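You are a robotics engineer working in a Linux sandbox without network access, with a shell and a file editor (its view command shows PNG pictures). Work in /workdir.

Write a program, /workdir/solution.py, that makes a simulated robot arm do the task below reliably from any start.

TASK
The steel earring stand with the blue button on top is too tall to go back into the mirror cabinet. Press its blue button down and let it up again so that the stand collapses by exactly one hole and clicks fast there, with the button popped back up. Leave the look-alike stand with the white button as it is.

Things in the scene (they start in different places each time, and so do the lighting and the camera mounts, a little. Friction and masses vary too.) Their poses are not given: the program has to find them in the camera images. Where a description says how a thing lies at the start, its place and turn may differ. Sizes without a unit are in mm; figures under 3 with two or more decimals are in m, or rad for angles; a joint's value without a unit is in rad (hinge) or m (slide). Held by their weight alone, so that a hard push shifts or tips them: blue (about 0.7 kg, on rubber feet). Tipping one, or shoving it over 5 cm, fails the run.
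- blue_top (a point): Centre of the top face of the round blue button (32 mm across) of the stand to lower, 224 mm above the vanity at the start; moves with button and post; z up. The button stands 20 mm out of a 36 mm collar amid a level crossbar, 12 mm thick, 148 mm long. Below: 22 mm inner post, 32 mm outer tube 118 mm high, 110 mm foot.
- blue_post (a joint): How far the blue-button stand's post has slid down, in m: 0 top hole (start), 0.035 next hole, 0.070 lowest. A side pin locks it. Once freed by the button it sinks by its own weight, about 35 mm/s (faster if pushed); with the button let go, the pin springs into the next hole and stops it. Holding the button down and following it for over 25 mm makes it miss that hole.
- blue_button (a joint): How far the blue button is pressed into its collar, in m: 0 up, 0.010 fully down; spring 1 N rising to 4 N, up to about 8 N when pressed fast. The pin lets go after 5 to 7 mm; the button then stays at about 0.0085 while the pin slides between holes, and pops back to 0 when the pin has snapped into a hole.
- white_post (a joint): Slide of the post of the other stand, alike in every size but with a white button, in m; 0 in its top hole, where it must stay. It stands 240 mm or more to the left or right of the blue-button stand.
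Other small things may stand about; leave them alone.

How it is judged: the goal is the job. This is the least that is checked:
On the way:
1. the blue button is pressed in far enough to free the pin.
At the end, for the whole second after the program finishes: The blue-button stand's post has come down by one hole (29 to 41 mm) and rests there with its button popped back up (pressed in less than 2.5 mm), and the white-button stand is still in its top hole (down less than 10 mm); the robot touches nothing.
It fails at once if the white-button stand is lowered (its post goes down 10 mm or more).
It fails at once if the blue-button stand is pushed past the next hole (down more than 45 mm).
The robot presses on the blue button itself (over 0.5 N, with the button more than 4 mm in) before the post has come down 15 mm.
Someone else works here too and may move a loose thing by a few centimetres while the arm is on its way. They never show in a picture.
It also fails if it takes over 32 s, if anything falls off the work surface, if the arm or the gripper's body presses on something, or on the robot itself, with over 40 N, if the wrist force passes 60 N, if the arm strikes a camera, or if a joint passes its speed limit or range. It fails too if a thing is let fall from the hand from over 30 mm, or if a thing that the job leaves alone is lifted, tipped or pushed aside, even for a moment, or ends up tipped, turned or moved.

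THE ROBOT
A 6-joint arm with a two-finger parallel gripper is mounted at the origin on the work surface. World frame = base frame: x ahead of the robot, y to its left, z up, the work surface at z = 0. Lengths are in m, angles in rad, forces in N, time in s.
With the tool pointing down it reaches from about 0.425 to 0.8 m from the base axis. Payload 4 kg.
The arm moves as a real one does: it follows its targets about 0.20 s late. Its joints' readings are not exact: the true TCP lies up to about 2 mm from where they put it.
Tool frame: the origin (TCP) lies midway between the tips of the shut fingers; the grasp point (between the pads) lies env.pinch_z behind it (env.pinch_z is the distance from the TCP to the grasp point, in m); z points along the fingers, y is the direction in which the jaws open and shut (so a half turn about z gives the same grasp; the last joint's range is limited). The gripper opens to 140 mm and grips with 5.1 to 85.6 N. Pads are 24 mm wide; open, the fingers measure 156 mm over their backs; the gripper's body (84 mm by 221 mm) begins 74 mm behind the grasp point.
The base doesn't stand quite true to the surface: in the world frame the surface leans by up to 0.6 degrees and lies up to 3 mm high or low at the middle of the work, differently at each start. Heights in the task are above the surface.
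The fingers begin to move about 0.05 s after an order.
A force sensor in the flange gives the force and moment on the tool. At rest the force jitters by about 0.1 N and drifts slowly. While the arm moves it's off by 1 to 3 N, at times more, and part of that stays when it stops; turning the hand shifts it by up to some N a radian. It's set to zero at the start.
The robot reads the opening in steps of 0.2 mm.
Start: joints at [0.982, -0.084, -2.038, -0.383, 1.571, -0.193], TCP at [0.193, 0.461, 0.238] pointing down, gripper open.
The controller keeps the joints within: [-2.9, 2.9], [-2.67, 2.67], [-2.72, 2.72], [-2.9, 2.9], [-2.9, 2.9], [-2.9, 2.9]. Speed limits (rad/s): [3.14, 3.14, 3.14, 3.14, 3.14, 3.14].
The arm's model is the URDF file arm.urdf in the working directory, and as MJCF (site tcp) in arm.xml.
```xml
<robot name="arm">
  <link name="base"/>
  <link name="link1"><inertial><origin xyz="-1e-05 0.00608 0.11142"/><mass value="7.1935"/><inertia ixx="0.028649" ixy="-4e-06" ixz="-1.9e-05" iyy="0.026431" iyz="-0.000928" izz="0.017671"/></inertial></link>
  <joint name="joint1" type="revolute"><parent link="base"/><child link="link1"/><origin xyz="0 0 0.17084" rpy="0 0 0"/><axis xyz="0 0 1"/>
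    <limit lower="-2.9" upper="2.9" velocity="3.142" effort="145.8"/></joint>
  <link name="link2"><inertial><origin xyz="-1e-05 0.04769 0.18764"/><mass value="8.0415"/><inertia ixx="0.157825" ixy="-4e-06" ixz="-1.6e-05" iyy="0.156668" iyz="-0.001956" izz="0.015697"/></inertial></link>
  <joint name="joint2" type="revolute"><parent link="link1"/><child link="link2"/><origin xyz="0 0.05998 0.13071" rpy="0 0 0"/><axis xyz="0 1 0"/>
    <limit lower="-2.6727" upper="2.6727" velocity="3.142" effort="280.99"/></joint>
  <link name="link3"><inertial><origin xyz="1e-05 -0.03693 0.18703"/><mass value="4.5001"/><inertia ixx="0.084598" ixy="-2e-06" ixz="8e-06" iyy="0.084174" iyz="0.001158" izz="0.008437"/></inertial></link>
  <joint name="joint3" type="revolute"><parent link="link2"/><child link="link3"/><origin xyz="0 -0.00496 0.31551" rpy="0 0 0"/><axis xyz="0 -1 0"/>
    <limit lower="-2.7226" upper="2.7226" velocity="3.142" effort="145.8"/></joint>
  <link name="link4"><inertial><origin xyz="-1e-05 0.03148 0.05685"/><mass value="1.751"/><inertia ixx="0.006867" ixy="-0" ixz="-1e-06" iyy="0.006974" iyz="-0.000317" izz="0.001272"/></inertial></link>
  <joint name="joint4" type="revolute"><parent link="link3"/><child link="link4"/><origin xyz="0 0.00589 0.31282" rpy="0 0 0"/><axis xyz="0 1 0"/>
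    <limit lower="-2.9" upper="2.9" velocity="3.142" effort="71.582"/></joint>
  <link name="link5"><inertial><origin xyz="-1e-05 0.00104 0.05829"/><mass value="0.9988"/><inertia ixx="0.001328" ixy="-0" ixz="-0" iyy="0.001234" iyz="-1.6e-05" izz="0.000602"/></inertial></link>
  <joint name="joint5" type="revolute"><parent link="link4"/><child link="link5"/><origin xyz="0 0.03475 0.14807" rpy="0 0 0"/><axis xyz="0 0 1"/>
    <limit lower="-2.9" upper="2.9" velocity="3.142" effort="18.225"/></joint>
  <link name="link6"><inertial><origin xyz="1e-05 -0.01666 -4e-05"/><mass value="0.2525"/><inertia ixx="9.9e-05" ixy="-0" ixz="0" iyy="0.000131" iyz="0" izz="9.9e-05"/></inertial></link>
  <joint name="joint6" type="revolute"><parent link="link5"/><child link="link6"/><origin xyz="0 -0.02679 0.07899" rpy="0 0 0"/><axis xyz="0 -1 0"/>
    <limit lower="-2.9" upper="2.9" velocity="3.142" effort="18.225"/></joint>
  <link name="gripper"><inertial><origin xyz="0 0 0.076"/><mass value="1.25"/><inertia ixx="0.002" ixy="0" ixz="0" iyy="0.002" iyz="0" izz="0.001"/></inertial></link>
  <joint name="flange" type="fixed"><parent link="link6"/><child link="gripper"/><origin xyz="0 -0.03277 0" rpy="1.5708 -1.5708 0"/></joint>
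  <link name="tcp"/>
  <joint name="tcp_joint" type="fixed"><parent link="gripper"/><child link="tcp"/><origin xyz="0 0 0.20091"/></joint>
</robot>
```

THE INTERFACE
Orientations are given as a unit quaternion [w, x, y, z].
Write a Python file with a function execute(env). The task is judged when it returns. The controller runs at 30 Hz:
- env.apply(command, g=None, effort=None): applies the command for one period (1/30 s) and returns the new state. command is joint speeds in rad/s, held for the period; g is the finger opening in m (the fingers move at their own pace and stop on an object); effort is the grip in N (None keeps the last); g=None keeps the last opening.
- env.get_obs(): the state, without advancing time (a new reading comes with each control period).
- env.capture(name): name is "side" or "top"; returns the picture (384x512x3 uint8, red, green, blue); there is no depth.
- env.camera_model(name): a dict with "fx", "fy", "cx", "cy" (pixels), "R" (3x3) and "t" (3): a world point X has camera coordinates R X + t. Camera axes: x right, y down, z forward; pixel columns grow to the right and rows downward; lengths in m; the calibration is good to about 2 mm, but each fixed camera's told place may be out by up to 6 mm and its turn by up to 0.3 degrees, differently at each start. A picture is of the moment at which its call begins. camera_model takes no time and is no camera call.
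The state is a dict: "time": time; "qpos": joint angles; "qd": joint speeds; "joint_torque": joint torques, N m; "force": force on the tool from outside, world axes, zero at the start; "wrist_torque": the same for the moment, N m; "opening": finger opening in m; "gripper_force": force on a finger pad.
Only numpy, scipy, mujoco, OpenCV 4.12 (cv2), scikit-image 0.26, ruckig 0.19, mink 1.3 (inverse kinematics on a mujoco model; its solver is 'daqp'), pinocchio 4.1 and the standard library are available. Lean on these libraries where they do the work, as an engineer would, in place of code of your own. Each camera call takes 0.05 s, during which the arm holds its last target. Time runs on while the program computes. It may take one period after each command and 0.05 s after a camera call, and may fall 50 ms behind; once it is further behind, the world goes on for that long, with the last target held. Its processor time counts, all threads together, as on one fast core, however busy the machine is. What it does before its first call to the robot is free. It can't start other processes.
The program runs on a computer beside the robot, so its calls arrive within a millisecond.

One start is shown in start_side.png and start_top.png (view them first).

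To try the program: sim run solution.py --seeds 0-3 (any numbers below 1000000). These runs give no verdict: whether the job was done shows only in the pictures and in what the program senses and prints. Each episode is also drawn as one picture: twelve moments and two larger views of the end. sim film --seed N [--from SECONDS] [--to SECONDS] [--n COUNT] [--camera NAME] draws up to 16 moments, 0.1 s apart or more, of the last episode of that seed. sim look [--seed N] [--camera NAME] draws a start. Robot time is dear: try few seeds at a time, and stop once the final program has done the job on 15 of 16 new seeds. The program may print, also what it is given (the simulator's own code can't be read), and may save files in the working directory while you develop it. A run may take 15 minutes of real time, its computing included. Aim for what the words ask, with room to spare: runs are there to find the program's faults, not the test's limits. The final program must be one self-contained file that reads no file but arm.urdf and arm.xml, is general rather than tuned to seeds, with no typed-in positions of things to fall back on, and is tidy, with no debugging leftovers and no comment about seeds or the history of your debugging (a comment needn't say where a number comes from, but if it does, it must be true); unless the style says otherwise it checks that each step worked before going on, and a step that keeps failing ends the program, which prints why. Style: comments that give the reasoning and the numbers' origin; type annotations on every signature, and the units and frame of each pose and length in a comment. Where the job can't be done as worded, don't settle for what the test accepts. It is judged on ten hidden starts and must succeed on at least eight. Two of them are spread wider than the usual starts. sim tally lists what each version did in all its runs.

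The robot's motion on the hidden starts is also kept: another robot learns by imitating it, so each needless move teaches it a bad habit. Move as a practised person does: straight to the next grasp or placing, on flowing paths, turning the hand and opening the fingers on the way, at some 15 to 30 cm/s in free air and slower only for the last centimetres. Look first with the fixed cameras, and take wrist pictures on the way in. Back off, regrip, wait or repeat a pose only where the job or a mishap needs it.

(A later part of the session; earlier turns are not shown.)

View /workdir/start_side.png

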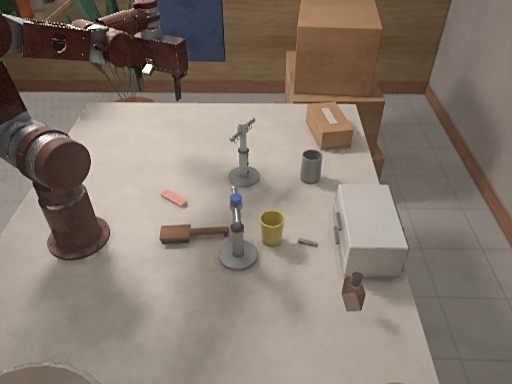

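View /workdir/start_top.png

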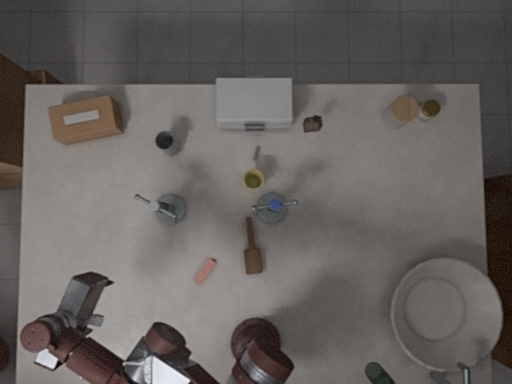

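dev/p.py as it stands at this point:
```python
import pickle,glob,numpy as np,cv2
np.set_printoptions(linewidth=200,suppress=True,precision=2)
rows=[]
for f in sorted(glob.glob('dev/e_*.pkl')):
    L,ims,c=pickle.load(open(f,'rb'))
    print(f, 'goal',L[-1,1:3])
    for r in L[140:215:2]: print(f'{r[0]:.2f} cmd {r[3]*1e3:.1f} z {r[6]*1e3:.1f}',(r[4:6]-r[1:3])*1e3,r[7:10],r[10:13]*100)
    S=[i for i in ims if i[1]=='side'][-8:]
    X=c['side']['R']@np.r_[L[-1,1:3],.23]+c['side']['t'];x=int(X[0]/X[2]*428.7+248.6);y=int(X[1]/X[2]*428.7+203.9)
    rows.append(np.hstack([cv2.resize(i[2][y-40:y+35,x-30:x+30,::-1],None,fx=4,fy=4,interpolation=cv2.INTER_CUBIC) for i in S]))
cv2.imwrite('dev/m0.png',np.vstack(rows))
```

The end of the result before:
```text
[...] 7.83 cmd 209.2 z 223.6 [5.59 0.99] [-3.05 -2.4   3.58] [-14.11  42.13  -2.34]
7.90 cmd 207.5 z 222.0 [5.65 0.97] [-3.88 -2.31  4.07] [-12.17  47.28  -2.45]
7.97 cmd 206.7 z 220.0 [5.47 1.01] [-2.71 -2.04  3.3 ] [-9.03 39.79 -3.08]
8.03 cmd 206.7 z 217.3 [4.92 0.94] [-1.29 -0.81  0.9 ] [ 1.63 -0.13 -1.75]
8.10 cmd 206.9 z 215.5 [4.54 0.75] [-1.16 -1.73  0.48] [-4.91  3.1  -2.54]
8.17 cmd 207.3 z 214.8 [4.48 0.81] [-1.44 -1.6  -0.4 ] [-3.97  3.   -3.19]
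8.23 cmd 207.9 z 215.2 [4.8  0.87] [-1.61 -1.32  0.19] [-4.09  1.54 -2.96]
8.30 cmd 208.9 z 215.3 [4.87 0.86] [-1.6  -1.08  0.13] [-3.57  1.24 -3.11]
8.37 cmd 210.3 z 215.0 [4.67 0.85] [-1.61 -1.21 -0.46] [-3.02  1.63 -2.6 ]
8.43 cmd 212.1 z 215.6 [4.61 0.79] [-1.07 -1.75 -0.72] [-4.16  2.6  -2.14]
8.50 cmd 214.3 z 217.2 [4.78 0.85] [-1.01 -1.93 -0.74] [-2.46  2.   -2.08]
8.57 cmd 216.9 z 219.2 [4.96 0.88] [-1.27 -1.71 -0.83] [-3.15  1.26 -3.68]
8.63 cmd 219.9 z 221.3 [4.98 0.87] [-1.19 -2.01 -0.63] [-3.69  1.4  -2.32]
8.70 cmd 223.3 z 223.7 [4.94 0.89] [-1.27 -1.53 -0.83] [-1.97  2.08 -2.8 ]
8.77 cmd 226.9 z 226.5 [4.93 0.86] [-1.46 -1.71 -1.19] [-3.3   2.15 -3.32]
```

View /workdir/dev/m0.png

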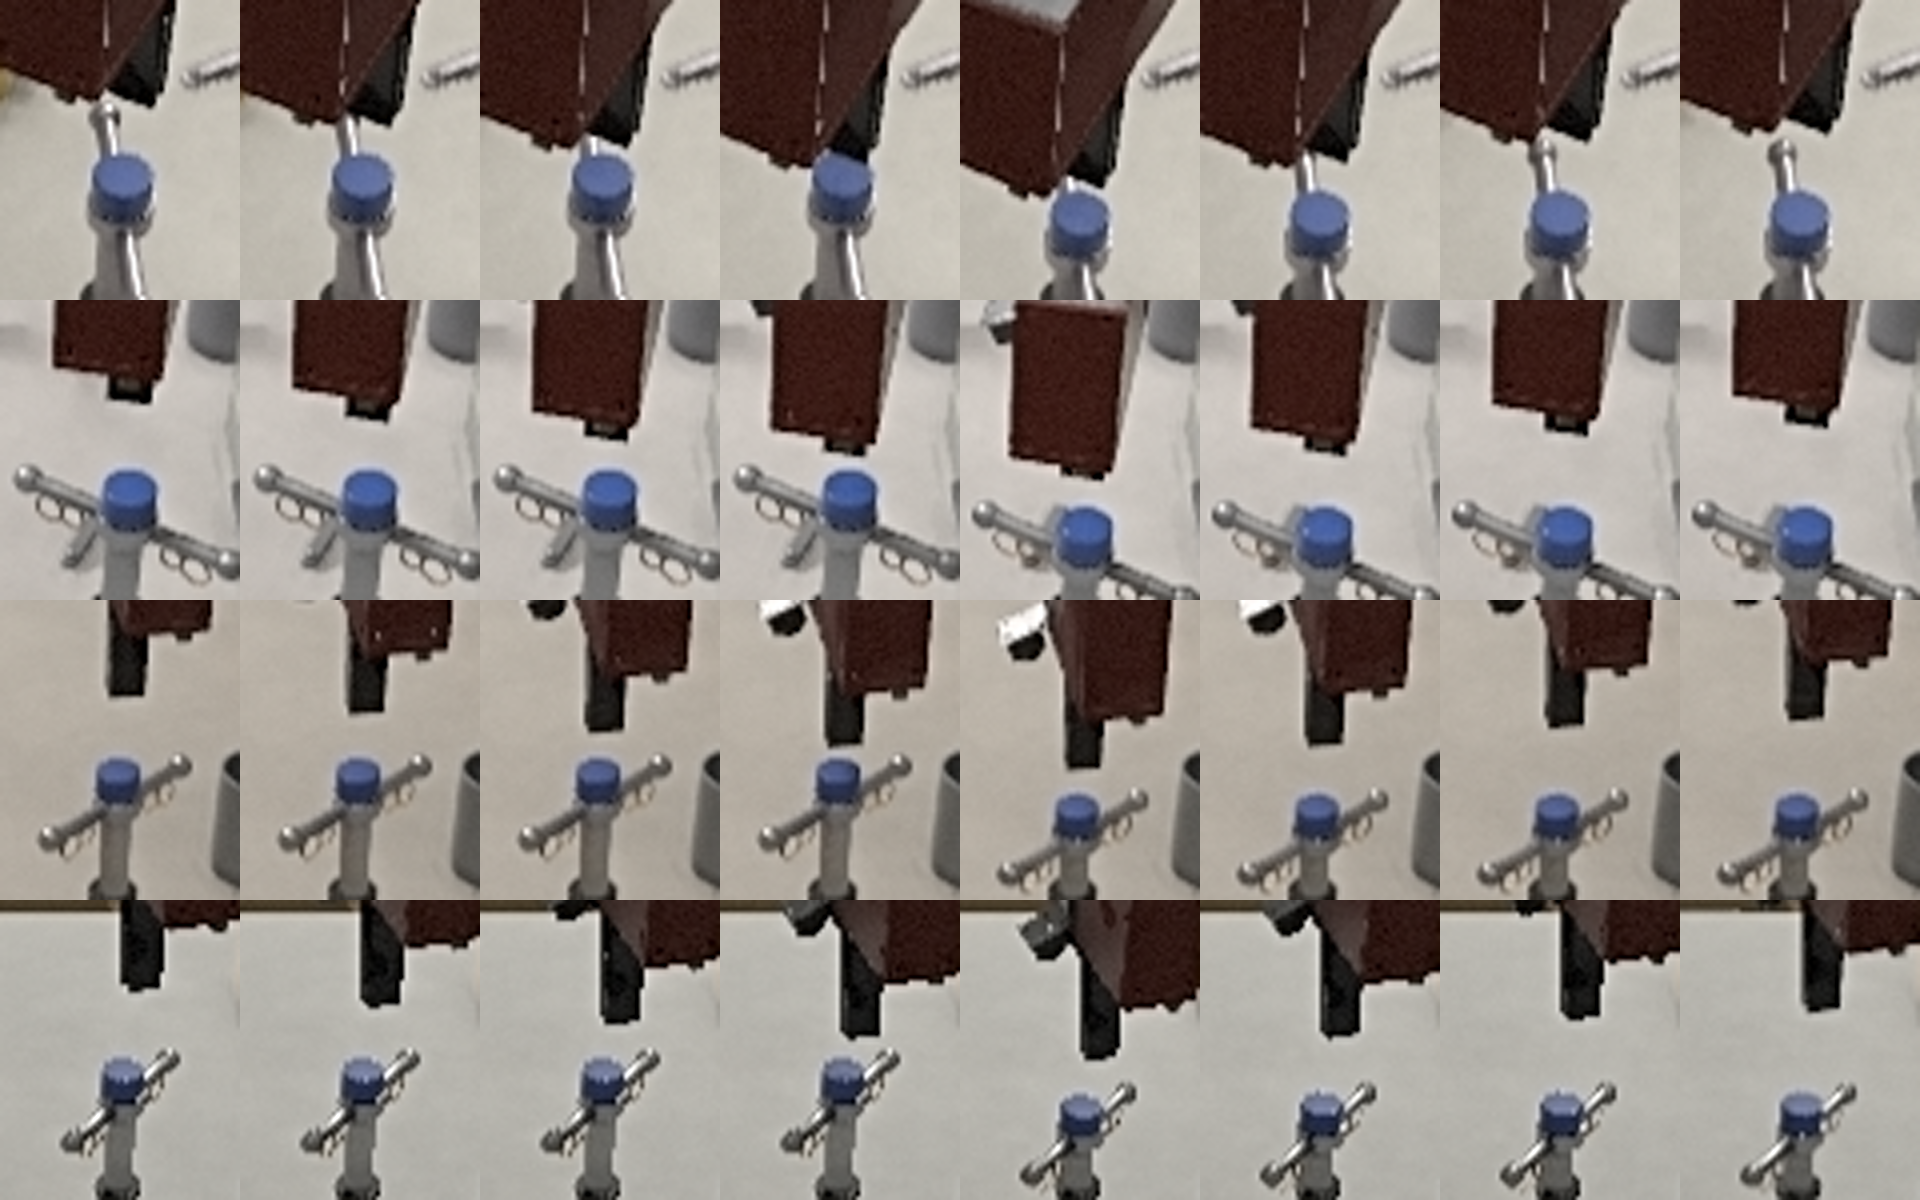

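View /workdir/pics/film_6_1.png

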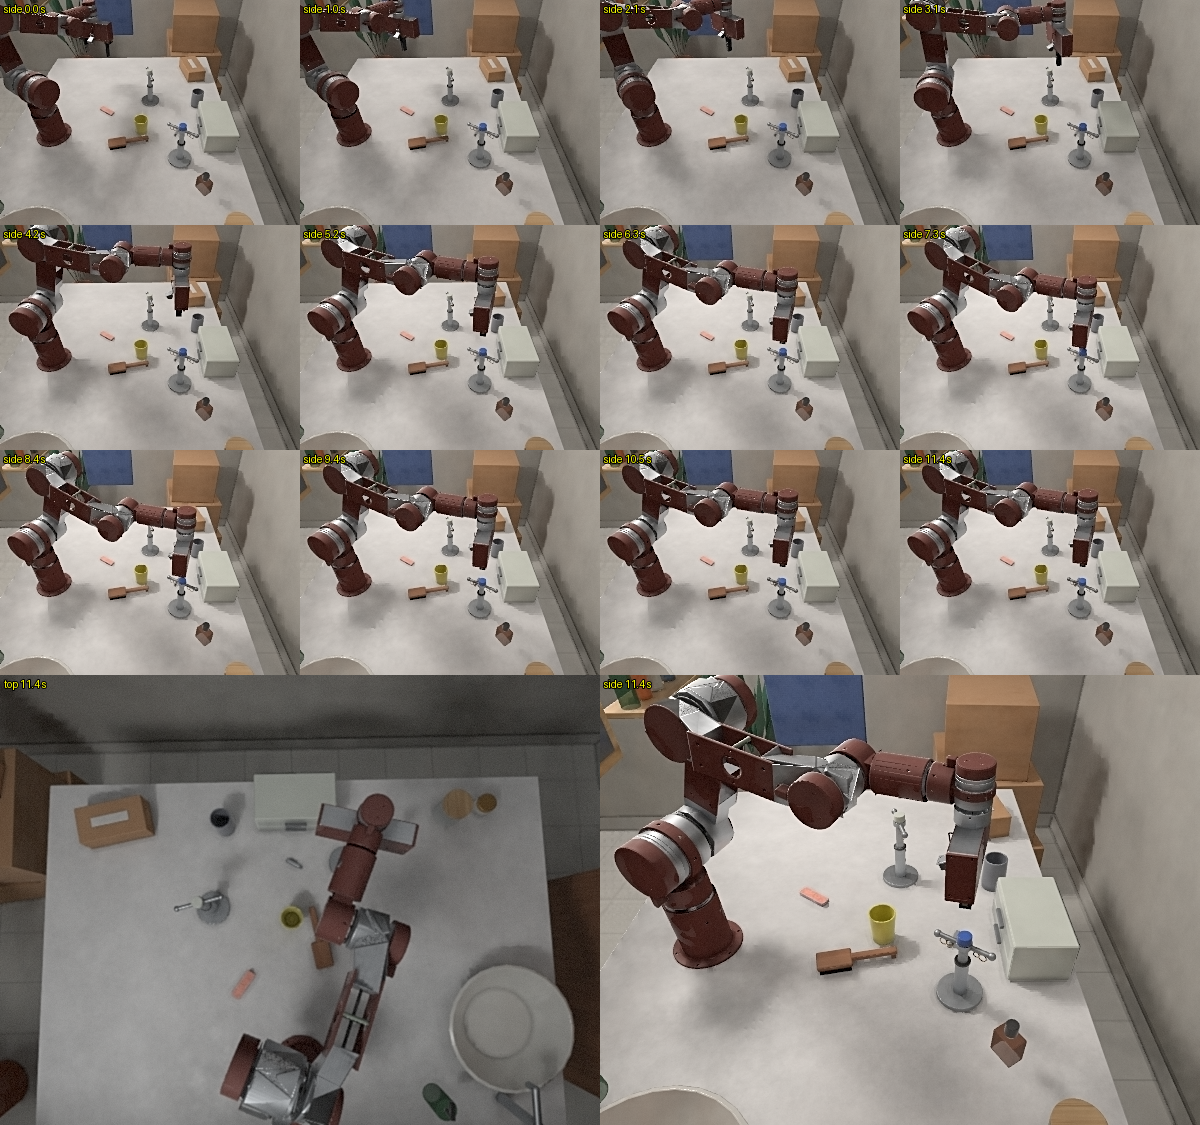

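```bash
cd /workdir; cat > solution.py <<'E'
"""Lower the blue-button earring stand by one hole.

Both fixed cameras locate the blue button. The hand shuts on its way there, comes down on the
button in one arc, presses until the wrist feels the pin let go and lifts off at once. The post
then sinks by its own weight into the next hole, which the side camera confirms.

Lengths are in m, times in s, forces in N and points in the world frame (z up), unless a comment
says otherwise.
"""
from collections import deque
from typing import Any, NamedTuple, Optional

import cv2
import mink
import mujoco
import numpy as np
import ruckig
from numpy.typing import ArrayLike
from scipy.interpolate import BPoly

# Robot, from its description.
PERIOD = 1 / 30                 # s, one control period
CAPTURE_TIME = 0.05             # s for which a picture holds the arm's target still
START_JOINTS = np.array([0.982, -0.084, -2.038, -0.383, 1.571, -0.193])  # rad
MIN_REACH = 0.425               # m from the base axis, tool pointing down
START_SAG = 0.015               # rad; readings at the start were up to 0.009 off START_JOINTS
MAX_JOINT_SPEED = 2.0           # rad/s, well inside the limit of 3.14

# Stand, from the task.
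BUTTON_TOP = 0.224              # m above the surface, post in its top hole
BUTTON_DIAMETER = 0.032         # m
BUTTON_HEIGHT = 0.020           # m out of the collar
BUTTON_MIDDLE = BUTTON_TOP - BUTTON_HEIGHT / 2  # m; what the centre of the blue patch shows
ONE_HOLE = (0.029, 0.041)       # m of drop that count as one hole

# Vision.
MIN_BLUE = 20.0                 # grey levels of excess blue; buttons measured 44 to 80
VIEW_MISMATCH = 0.04            # m; the cameras' stated errors add up to about 0.03 on the plane
MOVED = 0.005                   # m; the arm's shadow alone shifted the estimate by up to 0.002
MAX_MOVE = 0.10                 # m; the stand may be moved by "a few centimetres"
LOOK_AT = (0.22, 0.09, 0.012)   # m of commanded path left at each picture on the way in

# Motion. The button's height is uncertain by 8 mm: 3 from the surface's height, 3 from its lean
# over 0.3 m and 2 from the joint readings.
CRUISE_SPEED = 0.27             # m/s
ACCELERATION = 0.45             # m/s^2
JERK = 3.0                      # m/s^3
ARCH = 0.09                     # m; the path passes this far above the hover height at most
HOVER_Z = BUTTON_TOP + 0.012    # m; clear of the button whatever the height error
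CLEAR_Z = BUTTON_TOP + 0.040    # m; from here up the fingers don't hide the button from the side
MISS_Z = BUTTON_TOP - 0.012     # m; nothing felt by this height means the button isn't there
PRESS_SPEED = 0.028             # m/s, under the post's own 0.035 so that it runs away when freed

# Pressing.
TOUCH_FORCE = 2.0               # N; the button gave 4 to 5, the noise in slow motion about 0.4
FREE_FORCE = 1.2                # N; below this the post has dropped away from the fingers
JAM_FORCE = 15.0                # N; the button takes 8 at most, so this is something else
MIN_PRESS = 0.005               # m below the first touch; the pin can't let go sooner
MAX_PRESS = 0.012               # m; with 6 mm of lag the post is followed about 10 of the 25 mm
                                # that would make it miss the hole
SETTLE_TIME = 3.0               # s; the post needs about 1 s to reach the hole
ATTEMPTS = 3


class StepFailed(Exception):
    """A step can't be completed; the message says why."""


class Patch(NamedTuple):
    """A button-sized blue patch in one picture."""
    ray: np.ndarray             # unit vector from the camera, world axes
    spot: np.ndarray            # (x, y) in m, world, where the ray meets z = BUTTON_MIDDLE
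    blue: float                 # peak excess of blue, grey levels


class Camera:
    """A fixed camera that finds blue buttons."""

    def __init__(self, env: Any, name: str) -> None:
        self.env, self.name = env, name
        self.model = env.camera_model(name)
        self.origin = -self.model["R"].T @ self.model["t"]  # m, world

    def patches(self) -> list[Patch]:
        """Take a picture and list the blue patches that have the button's size."""
        blue = self._excess_blue(self.env.capture(self.name))
        _, labels, boxes, _ = cv2.connectedComponentsWithStats((blue > MIN_BLUE).astype(np.uint8))
        found = []
        for label, (left, top, width, height, _) in enumerate(boxes[1:], start=1):
            box = np.s_[top:top + height, left:left + width]
            values = np.where(labels[box] == label, blue[box], 0.0)
            # The outline lies at half the peak; fainter bluish glints beside it get no weight.
            weights = np.maximum(values - values.max() / 2, 0.0)
            moments = cv2.moments(weights)
            ray = self._ray(left + moments["m10"] / moments["m00"],
                            top + moments["m01"] / moments["m00"])
            if ray[2] > -0.1:  # level or upward: not on the work surface
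                continue
            distance = (BUTTON_MIDDLE - self.origin[2]) / ray[2]  # m along the ray
            if 0.5 < np.count_nonzero(weights) / self._button_area(ray, distance) < 1.7:
                found.append(Patch(ray, (self.origin + distance * ray)[:2], float(values.max())))
        return found

    @staticmethod
    def _excess_blue(picture: np.ndarray) -> np.ndarray:
        """Blue minus the mean of red and green: white glare on the button cancels out of this."""
        rgb = picture.astype(np.float32)
        rows, columns = rgb.shape[:2]
        # The grey vanity fills the middle of both views and so shows the light's colour.
        middle = rgb[rows // 3:3 * rows // 4:4, columns // 4:3 * columns // 4:4]
        light = np.median(middle, axis=(0, 1)) + 1.0
        mix = np.array([-0.5, -0.5, 1.0]) * light.mean() / light
        blue = cv2.GaussianBlur(cv2.transform(rgb, mix[None]), (0, 0), 0.8)
        # The top-hat drops blue areas wider than 25 px; the button spans 10 to 18.
        return cv2.morphologyEx(blue, cv2.MORPH_TOPHAT, np.ones((25, 25), np.uint8))

    def _ray(self, column: float, row: float) -> np.ndarray:
        """Unit vector in world axes through a pixel."""
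        m = self.model
        ray = m["R"].T @ [(column - m["cx"]) / m["fx"], (row - m["cy"]) / m["fy"], 1.0]
        return ray / np.linalg.norm(ray)

    def _button_area(self, ray: np.ndarray, distance: float) -> float:
        """Pixels that the button's top and side cover at `distance` (m) along `ray`."""
        area = (np.pi * BUTTON_DIAMETER ** 2 / 4 * abs(ray[2])
                + BUTTON_DIAMETER * BUTTON_HEIGHT * np.linalg.norm(ray[:2]))
        return float(area * (self.model["fx"] / distance) ** 2)


class Button:
    """Where the blue button is: found with both cameras, then followed with the side camera,
    since the arm soon hides it from above."""

    def __init__(self, env: Any) -> None:
        self.side, top = Camera(env, "side"), Camera(env, "top")
        above, beside = self._find_pair(top)
        # The point on the button's plane closest to both rays. Each camera counts only across
        # its line of sight, so the slanting side view has less say along y.
        lhs, rhs = np.zeros((2, 2)), np.zeros(2)
        for patch in (above, beside):
            weight = np.eye(2) - np.outer(patch.ray[:2], patch.ray[:2])
            lhs += weight
            rhs += weight @ patch.spot
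        self.xy = np.linalg.solve(lhs, rhs)  # m, world
        # The same place as the side camera alone has it. Changes are measured from this, so
        # that the camera's mounting error cancels.
        self.side_xy = beside.spot           # m, world

    def _find_pair(self, top: Camera) -> tuple[Patch, Patch]:
        """The bluest (top, side) pair of patches that meet at the button's height."""
        for _ in range(ATTEMPTS):
            above, beside = top.patches(), self.side.patches()
            pairs = [(a, b) for a in above for b in beside
                     if np.linalg.norm(a.spot - b.spot) < VIEW_MISMATCH]
            if pairs:
                return max(pairs, key=lambda pair: pair[0].blue + pair[1].blue)
        raise StepFailed("the two cameras don't show a blue button at the stand's height")

    def _look(self) -> Optional[Patch]:
        """The button in a new side picture, or None if it doesn't show."""
        near = [patch for patch in self.side.patches()
                if np.linalg.norm(patch.spot - self.side_xy) < MAX_MOVE]
        return max(near, key=lambda patch: patch.blue, default=None)

    def follow(self) -> bool:
        """Look again and take on the new place if the stand was moved; True if it was."""
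        patch = self._look()
        if patch is None or np.linalg.norm(patch.spot - self.side_xy) < MOVED:
            return False
        shift = patch.spot - self.side_xy  # m, world
        print(f"The stand has moved by {np.round(1000 * shift)} mm; following it.")
        self.xy, self.side_xy = self.xy + shift, patch.spot
        return True

    def drop(self) -> Optional[float]:
        """How far (m) the button is below its first height; None if it isn't on its post's line."""
        patch = self._look()
        if patch is None:
            return None
        to_post = self.side_xy - self.side.origin[:2]  # m, level
        distance = to_post @ patch.ray[:2] / (patch.ray[:2] @ patch.ray[:2])  # m along the ray
        if np.linalg.norm(distance * patch.ray[:2] - to_post) > BUTTON_DIAMETER / 2:
            return None
        return float(BUTTON_MIDDLE - self.side.origin[2] - distance * patch.ray[2])


class Arm:
    """Steers the TCP. The hand keeps the attitude it starts with: pointing down, with its long
    body across the side camera's line of sight, so that it never hides the button."""

    def __init__(self, env: Any) -> None:
        model = mujoco.MjModel.from_xml_path("arm.xml")
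        self.env = env
        self.commanded, self.measured = mink.Configuration(model), mink.Configuration(model)
        self.task = mink.FrameTask("tcp", "site", position_cost=1.0, orientation_cost=0.3)
        speeds = {model.joint(i).name: MAX_JOINT_SPEED for i in range(model.njnt)}
        self.limits = [mink.ConfigurationLimit(model), mink.VelocityLimit(model, speeds)]
        self.state = env.get_obs()
        # The controller adds our speeds to its own target, which begins at the stated start
        # joints and not at the slightly sagged readings.
        joints = self.state["qpos"]
        self.commanded.update(np.clip(START_JOINTS, joints - START_SAG, joints + START_SAG))
        pose = self.commanded.get_transform_frame_to_world("tcp", "site")
        self.attitude = pose.rotation()
        self.target = pose.translation()    # m, world; the latest commanded TCP
        self.lift: deque[float] = deque(maxlen=12)  # N; the last 0.4 s of upward force

    def step(self, target: ArrayLike) -> None:
        """Command the TCP to `target` (m, world) for one period, with the fingers shutting."""
        self.target = np.asarray(target, dtype=float)
        self.task.set_target(mink.SE3.from_rotation_and_translation(self.attitude, self.target))
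        speeds = mink.solve_ik(self.commanded, [self.task], PERIOD, "daqp", damping=1e-4,
                               limits=self.limits)
        self.commanded.integrate_inplace(speeds, PERIOD)
        self.state = self.env.apply(speeds, g=0.0)
        self.lift.append(float(self.state["force"][2]))

    def hold(self, duration: float) -> None:
        """Keep the target for `duration` (s)."""
        for _ in range(round(duration / PERIOD)):
            self.step(self.target)

    def tcp(self) -> np.ndarray:
        """The TCP (m, world) by the joint readings; it trails the target by about 0.2 s."""
        self.measured.update(self.state["qpos"])
        return self.measured.get_transform_frame_to_world("tcp", "site").translation()


class Glide:
    """A jerk-limited motion of a few coordinates (m) that all arrive together."""

    def __init__(self, position: ArrayLike, velocity: ArrayLike) -> None:
        self.position = np.array(position, dtype=float)     # m
        self.velocity = np.array(velocity, dtype=float)     # m/s
        self.acceleration = np.zeros_like(self.position)    # m/s^2
        self.trajectory = ruckig.Trajectory(len(self.position))
        self.clock = 0.0                                    # s along the trajectory

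    def aim(self, position: ArrayLike, velocity: ArrayLike, top_speed: float) -> None:
        """Head from the present state for `position` (m), to arrive with `velocity` (m/s)."""
        count = len(self.position)
        request = ruckig.InputParameter(count)
        request.current_position = self.position
        request.current_velocity = self.velocity
        request.current_acceleration = self.acceleration
        request.target_position, request.target_velocity = position, velocity
        request.max_velocity = [top_speed] * count
        request.max_acceleration = [ACCELERATION] * count
        request.max_jerk = [JERK] * count
        ruckig.Ruckig(count).calculate(request, self.trajectory)
        self.clock = 0.0

    def advance(self, duration: float) -> np.ndarray:
        """Go on for `duration` (s) and return the position (m)."""
        self.clock += duration
        self.position, self.velocity, self.acceleration = map(
            np.array, self.trajectory.at_time(self.clock))
        return self.position

    @property
    def done(self) -> bool:
        return self.clock >= self.trajectory.duration


class Arc:
    """A path from `start` to `end` (m, world) that rises over the stands, runs straight unless
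    that comes too near the base, and arrives vertically."""

    def __init__(self, start: np.ndarray, end: np.ndarray) -> None:
        span = np.linalg.norm(end[:2] - start[:2])  # m
        high = max(start[2], end[2] + min(ARCH, span / 3))  # m
        # Bezier control points as (share of the span covered, height in m).
        controls = np.array([[0.0, start[2]], [0.15, high], [0.5, high], [0.85, high],
                             [1.0, high], [1.0, end[2]]])
        share, height = BPoly(controls[:, None], [0, 1])(np.linspace(0, 1, 400)).T
        level = start[:2] + share[:, None] * (end[:2] - start[:2])
        # Bow outward by the least parabola that keeps the whole path within reach.
        radius = np.linalg.norm(level, axis=1)
        bow = share * (1 - share)
        shortfall = min(MIN_REACH, radius[0], radius[-1]) - radius
        size = max(0.0, np.max(shortfall / np.maximum(bow, 1e-3)))
        self.points = np.column_stack([level * (1 + size * bow / radius)[:, None], height])
        steps = np.linalg.norm(np.diff(self.points, axis=0), axis=1)
        self.travelled = np.concatenate([[0.0], np.cumsum(steps)])  # m at each point
        self.length = float(self.travelled[-1])                     # m

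    def at(self, travelled: float) -> np.ndarray:
        """The point (m, world) after `travelled` (m); past its end the path goes straight down."""
        point = np.array([np.interp(travelled, self.travelled, axis) for axis in self.points.T])
        point[2] -= max(0.0, travelled - self.length)
        return point


def approach(arm: Arm, button: Button) -> float:
    """Bring the fingertips just above the button; return their downward speed (m/s) there."""
    planned_xy = button.xy  # m, world
    arc = Arc(arm.target, np.append(planned_xy, HOVER_Z))
    # Coordinates: distance along the arc, and an (x, y) offset that follows a moved stand.
    glide = Glide(np.zeros(3), np.zeros(3))
    glide.aim([arc.length, 0.0, 0.0], [PRESS_SPEED, 0.0, 0.0], CRUISE_SPEED)
    looks = [left for left in LOOK_AT if left < arc.length]
    owed = 0.0  # s
    while not glide.done:
        left = arc.length - glide.position[0]  # m
        looking = bool(looks) and left < looks[0]
        # A picture holds the target still. Half of that time is made up before it and half
        # after, so that the arm, which smooths its targets, keeps its pace.
        lead = CAPTURE_TIME / 2 if looking else 0.0
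        travelled, *offset = glide.advance(PERIOD + owed + lead)
        arm.step(arc.at(travelled) + np.append(offset, 0.0))
        owed = lead
        if looking:
            looks.pop(0)
            if button.follow():
                # After the last look there is no room left to swerve while still descending.
                speed = PRESS_SPEED if looks else 0.0
                glide.aim([arc.length, *(button.xy - planned_xy)], [speed, 0.0, 0.0], CRUISE_SPEED)
    return float(glide.velocity[0])


def press(arm: Arm, speed: float) -> bool:
    """Go on down from `speed` (m/s) until the pin lets go, then lift clear. True if the fingers
    met anything."""
    xy = arm.target[:2]  # m, world
    glide = Glide([arm.target[2]], [-speed])
    # The far end is only a backstop: one of the tests below ends the descent before it.
    glide.aim([MISS_Z - 2 * MAX_PRESS], [0.0], PRESS_SPEED)
    # The sensor keeps an offset from the move here, so the force is taken from its present level.
    rest = np.median(arm.lift)          # N
    touch_z: Optional[float] = None     # m, world
    while not glide.done:
        arm.step(np.append(xy, glide.advance(PERIOD)))
        z = arm.tcp()[2]
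        force = (arm.lift[-1] + arm.lift[-2]) / 2 - rest
        if touch_z is None:
            if force > TOUCH_FORCE:
                touch_z = z
            elif z < MISS_Z:
                break
        elif (force > JAM_FORCE or touch_z - z > MAX_PRESS
              or (force < FREE_FORCE and touch_z - z > MIN_PRESS)):
            break
    glide.aim([CLEAR_Z], [0.0], CRUISE_SPEED)
    while not glide.done:
        arm.step(np.append(xy, glide.advance(PERIOD)))
    return touch_z is not None


def settled_drop(arm: Arm, button: Button) -> Optional[float]:
    """The button's drop (m) once the post has stopped, or None if that can't be seen."""
    deadline = arm.state["time"] + SETTLE_TIME
    before = None
    while arm.state["time"] < deadline:
        # A sinking post covers 7 mm from one picture to the next.
        arm.hold(0.15)
        drop = button.drop()
        if drop is not None and before is not None and abs(drop - before) < 0.002:
            return drop
        before = drop
    return None


def lower_stand(env: Any) -> float:
    """Lower the stand by one hole and return the drop (m) that the side camera measured."""
    arm = Arm(env)
    button = Button(env)
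    for _ in range(ATTEMPTS):
        touched = press(arm, approach(arm, button))
        # Untouched, the post can't have dropped: a stand moved towards the camera only looks so.
        drop = settled_drop(arm, button) if touched else None
        if drop is not None and ONE_HOLE[0] < drop < ONE_HOLE[1]:
            return drop
        if drop is not None and drop > ONE_HOLE[1]:
            raise StepFailed(f"the button is {1000 * drop:.0f} mm down, more than one hole")
        # Another press is safe even after a misreading: it turns back above a lowered button.
        print("The post isn't seen in the next hole." if touched else "No button was felt.")
        button.follow()
    raise StepFailed(f"the post wasn't seen in the next hole after {ATTEMPTS} presses")


def execute(env: Any) -> None:
    """Do the task and print how it went."""
    try:
        print(f"Done: the post rests {1000 * lower_stand(env):.1f} mm lower.")
    except StepFailed as reason:
        print(f"Stopped: {reason}.")
E
cat > dev/off.py <<'E'
import sys; sys.path.insert(0,'/workdir')
import numpy as np, solution as S, pickle, glob, time, cv2
np.set_printoptions(precision=3,suppress=True,linewidth=200)
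class Env:
    def __init__(s): s.q=S.START_JOINTS.copy(); s.t=0; s.L=[]
    def get_obs(s): return dict(qpos=s.q.copy(),time=s.t,force=np.zeros(3))
    def apply(s,v,g=None): s.q=s.q+v/30; s.t+=1/30; s.L.append(np.r_[s.q,v]); return s.get_obs()
class B:
    def __init__(s,xy,k,sh): s.xy=np.array(xy); s.k=k; s.sh=sh
    def follow(s):
        s.k-=1
        if s.k==0: s.xy=s.xy+s.sh; return True
        return False
for xy in [(.45,.3),(.43,0),(.35,-.28),(.45,-.35),(.7,-.3),(.8,0),(.7,.38),(.58,-.2)]:
  for k in (0,1,2,3) if xy==(.58,-.2) else (0,):
    e=Env(); a=S.Arm(e); b=B(xy,k,np.array([.03,-.03])); P=[]; st=a.step
    def step(t): st(t); P.append(np.r_[a.tcp(),t])
    a.step=step
    t0=time.process_time(); v=S.approach(a,b); n=len(P); dt=(time.process_time()-t0)/n; S.press(a,v); P=np.array(P); L=np.array(e.L)
    d=np.linalg.norm(P[:,:2]-b.xy,axis=1); d0=np.linalg.norm(P[:,:2]-P[0,:2],axis=1); m=(d>.15)&(d0>.15)
    print(xy,k,'T',round(n/30,2),round(e.t,2),'v',round(v,3),'ikerr',np.abs(P[:,:3]-P[:,3:]).max().round(4),'rmin',np.hypot(P[:,0],P[:,1]).min().round(3),'zmid',P[m,2].min().round(3) if m.any() else 0,'zmax',P[:,2].max().round(3),'z at d>3mm',P[(d>.003)&(d<.1),2].min().round(3),'qmax',np.abs(L[:,:6]).max(0),'vmax',np.abs(L[:,6:]).max().round(2),f'{dt*1e3:.1f}ms')
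for f in sorted(glob.glob('dev/e_*.pkl')):
    L,ims,c=pickle.load(open(f,'rb'))
    class E2:
        def camera_model(s,n): return c[n]
        def capture(s,n): return s.im[n]
    e=E2(); e.im={'top':ims[0][2],'side':ims[1][2]}; t0=time.process_time(); b=S.Button(e); print(b.xy,b.side_xy,time.process_time()-t0)
    o=[]
    for i in ims:
        if i[1]=='side': e.im['side']=i[2]; o.append(b.drop() or 0)
    print((np.array(o)*1e3).round(1))
E
python dev/off.py
```

```text
(0.45, 0.3) 0 T 1.97 3.77 v 0.028 ikerr 0.0002 rmin 0.493 zmid 0 zmax 0.32 z at d>3mm 0.271 qmax [0.982 0.168 2.038 0.487 1.571 0.765] vmax 0.99 0.1ms
(0.43, 0) 0 T 2.77 4.53 v 0.028 ikerr 0.0003 rmin 0.425 zmid 0.309 zmax 0.32 z at d>3mm 0.264 qmax [0.982 0.409 2.304 0.442 1.571 1.399] vmax 1.12 0.1ms
(0.35, -0.28) 0 T 3.83 5.63 v 0.028 ikerr 0.0003 rmin 0.425 zmid 0.302 zmax 0.32 z at d>3mm 0.263 qmax [0.982 0.41  2.254 0.463 1.571 2.065] vmax 1.07 0.1ms
(0.45, -0.35) 0 T 4.03 5.8 v 0.028 ikerr 0.0003 rmin 0.425 zmid 0.297 zmax 0.32 z at d>3mm 0.264 qmax [0.982 0.409 2.038 0.471 1.571 2.005] vmax 0.81 0.1ms
(0.7, -0.3) 0 T 4.1 5.9 v 0.028 ikerr 0.0003 rmin 0.425 zmid 0.29 zmax 0.32 z at d>3mm 0.257 qmax [0.982 0.776 2.07  0.383 1.571 1.706] vmax 1.45 0.1ms
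(0.8, 0) 0 T 3.57 5.37 v 0.028 ikerr 0.0004 rmin 0.484 zmid 0.296 zmax 0.32 z at d>3mm 0.259 qmax [0.982 0.952 2.038 0.383 1.571 1.295] vmax 1.85 0.1ms
(0.7, 0.38) 0 T 2.67 4.47 v 0.028 ikerr 0.0003 rmin 0.5 zmid 0.306 zmax 0.32 z at d>3mm 0.263 qmax [0.982 0.929 2.038 0.383 1.571 0.798] vmax 1.83 0.1ms
(0.58, -0.2) 0 T 3.6 5.37 v 0.028 ikerr 0.0002 rmin 0.425 zmid 0.297 zmax 0.32 z at d>3mm 0.259 qmax [0.982 0.408 2.049 0.437 1.571 1.664] vmax 0.96 0.1ms
(0.58, -0.2) 1 T 3.6 5.37 v 0.028 ikerr 0.0003 rmin 0.425 zmid 0.297 zmax 0.32 z at d>3mm 0.243 qmax [0.982 0.421 2.049 0.392 1.571 1.683] vmax 1.22 0.1ms
(0.58, -0.2) 2 T 3.9 5.7 v 0.028 ikerr 0.0002 rmin 0.425 zmid 0.297 zmax 0.32 z at d>3mm 0.238 qmax [0.982 0.422 2.049 0.394 1.571 1.683] vmax 0.96 0.1ms
(0.58, -0.2) 3 T 4.1 6.0 v -0.0 ikerr 0.0002 rmin 0.425 zmid 0.297 zmax 0.32 z at d>3mm 0.236 qmax [0.982 0.421 2.049 0.393 1.571 1.683] vmax 0.96 0.1ms
Traceback (most recent call last):
  File "/workdir/dev/off.py", line 27, in <module>
    e=E2(); e.im={'top':ims[0][2],'side':ims[1][2]}; t0=time.process_time(); b=S.Button(e); print(b.xy,b.side_xy,time.process_time()-t0)
                                                                               ~~~~~~~~^^^
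  File "/workdir/solution.py", line 136, in __init__
    above, beside = self._find_pair(top)
                    ~~~~~~~~~~~~~~~^^^^^
  File "/workdir/solution.py", line 152, in _find_pair
    above, beside = top.patches(), self.side.patches()
                    ~~~~~~~~~~~^^
  File "/workdir/solution.py", line 95, in patches
    ray = self._ray(left + moments["m10"] / moments["m00"],
                           ~~~~~~~~~~~~~~~^~~~~~~~~~~~~~~~
ZeroDivisionError: float division by zero
```

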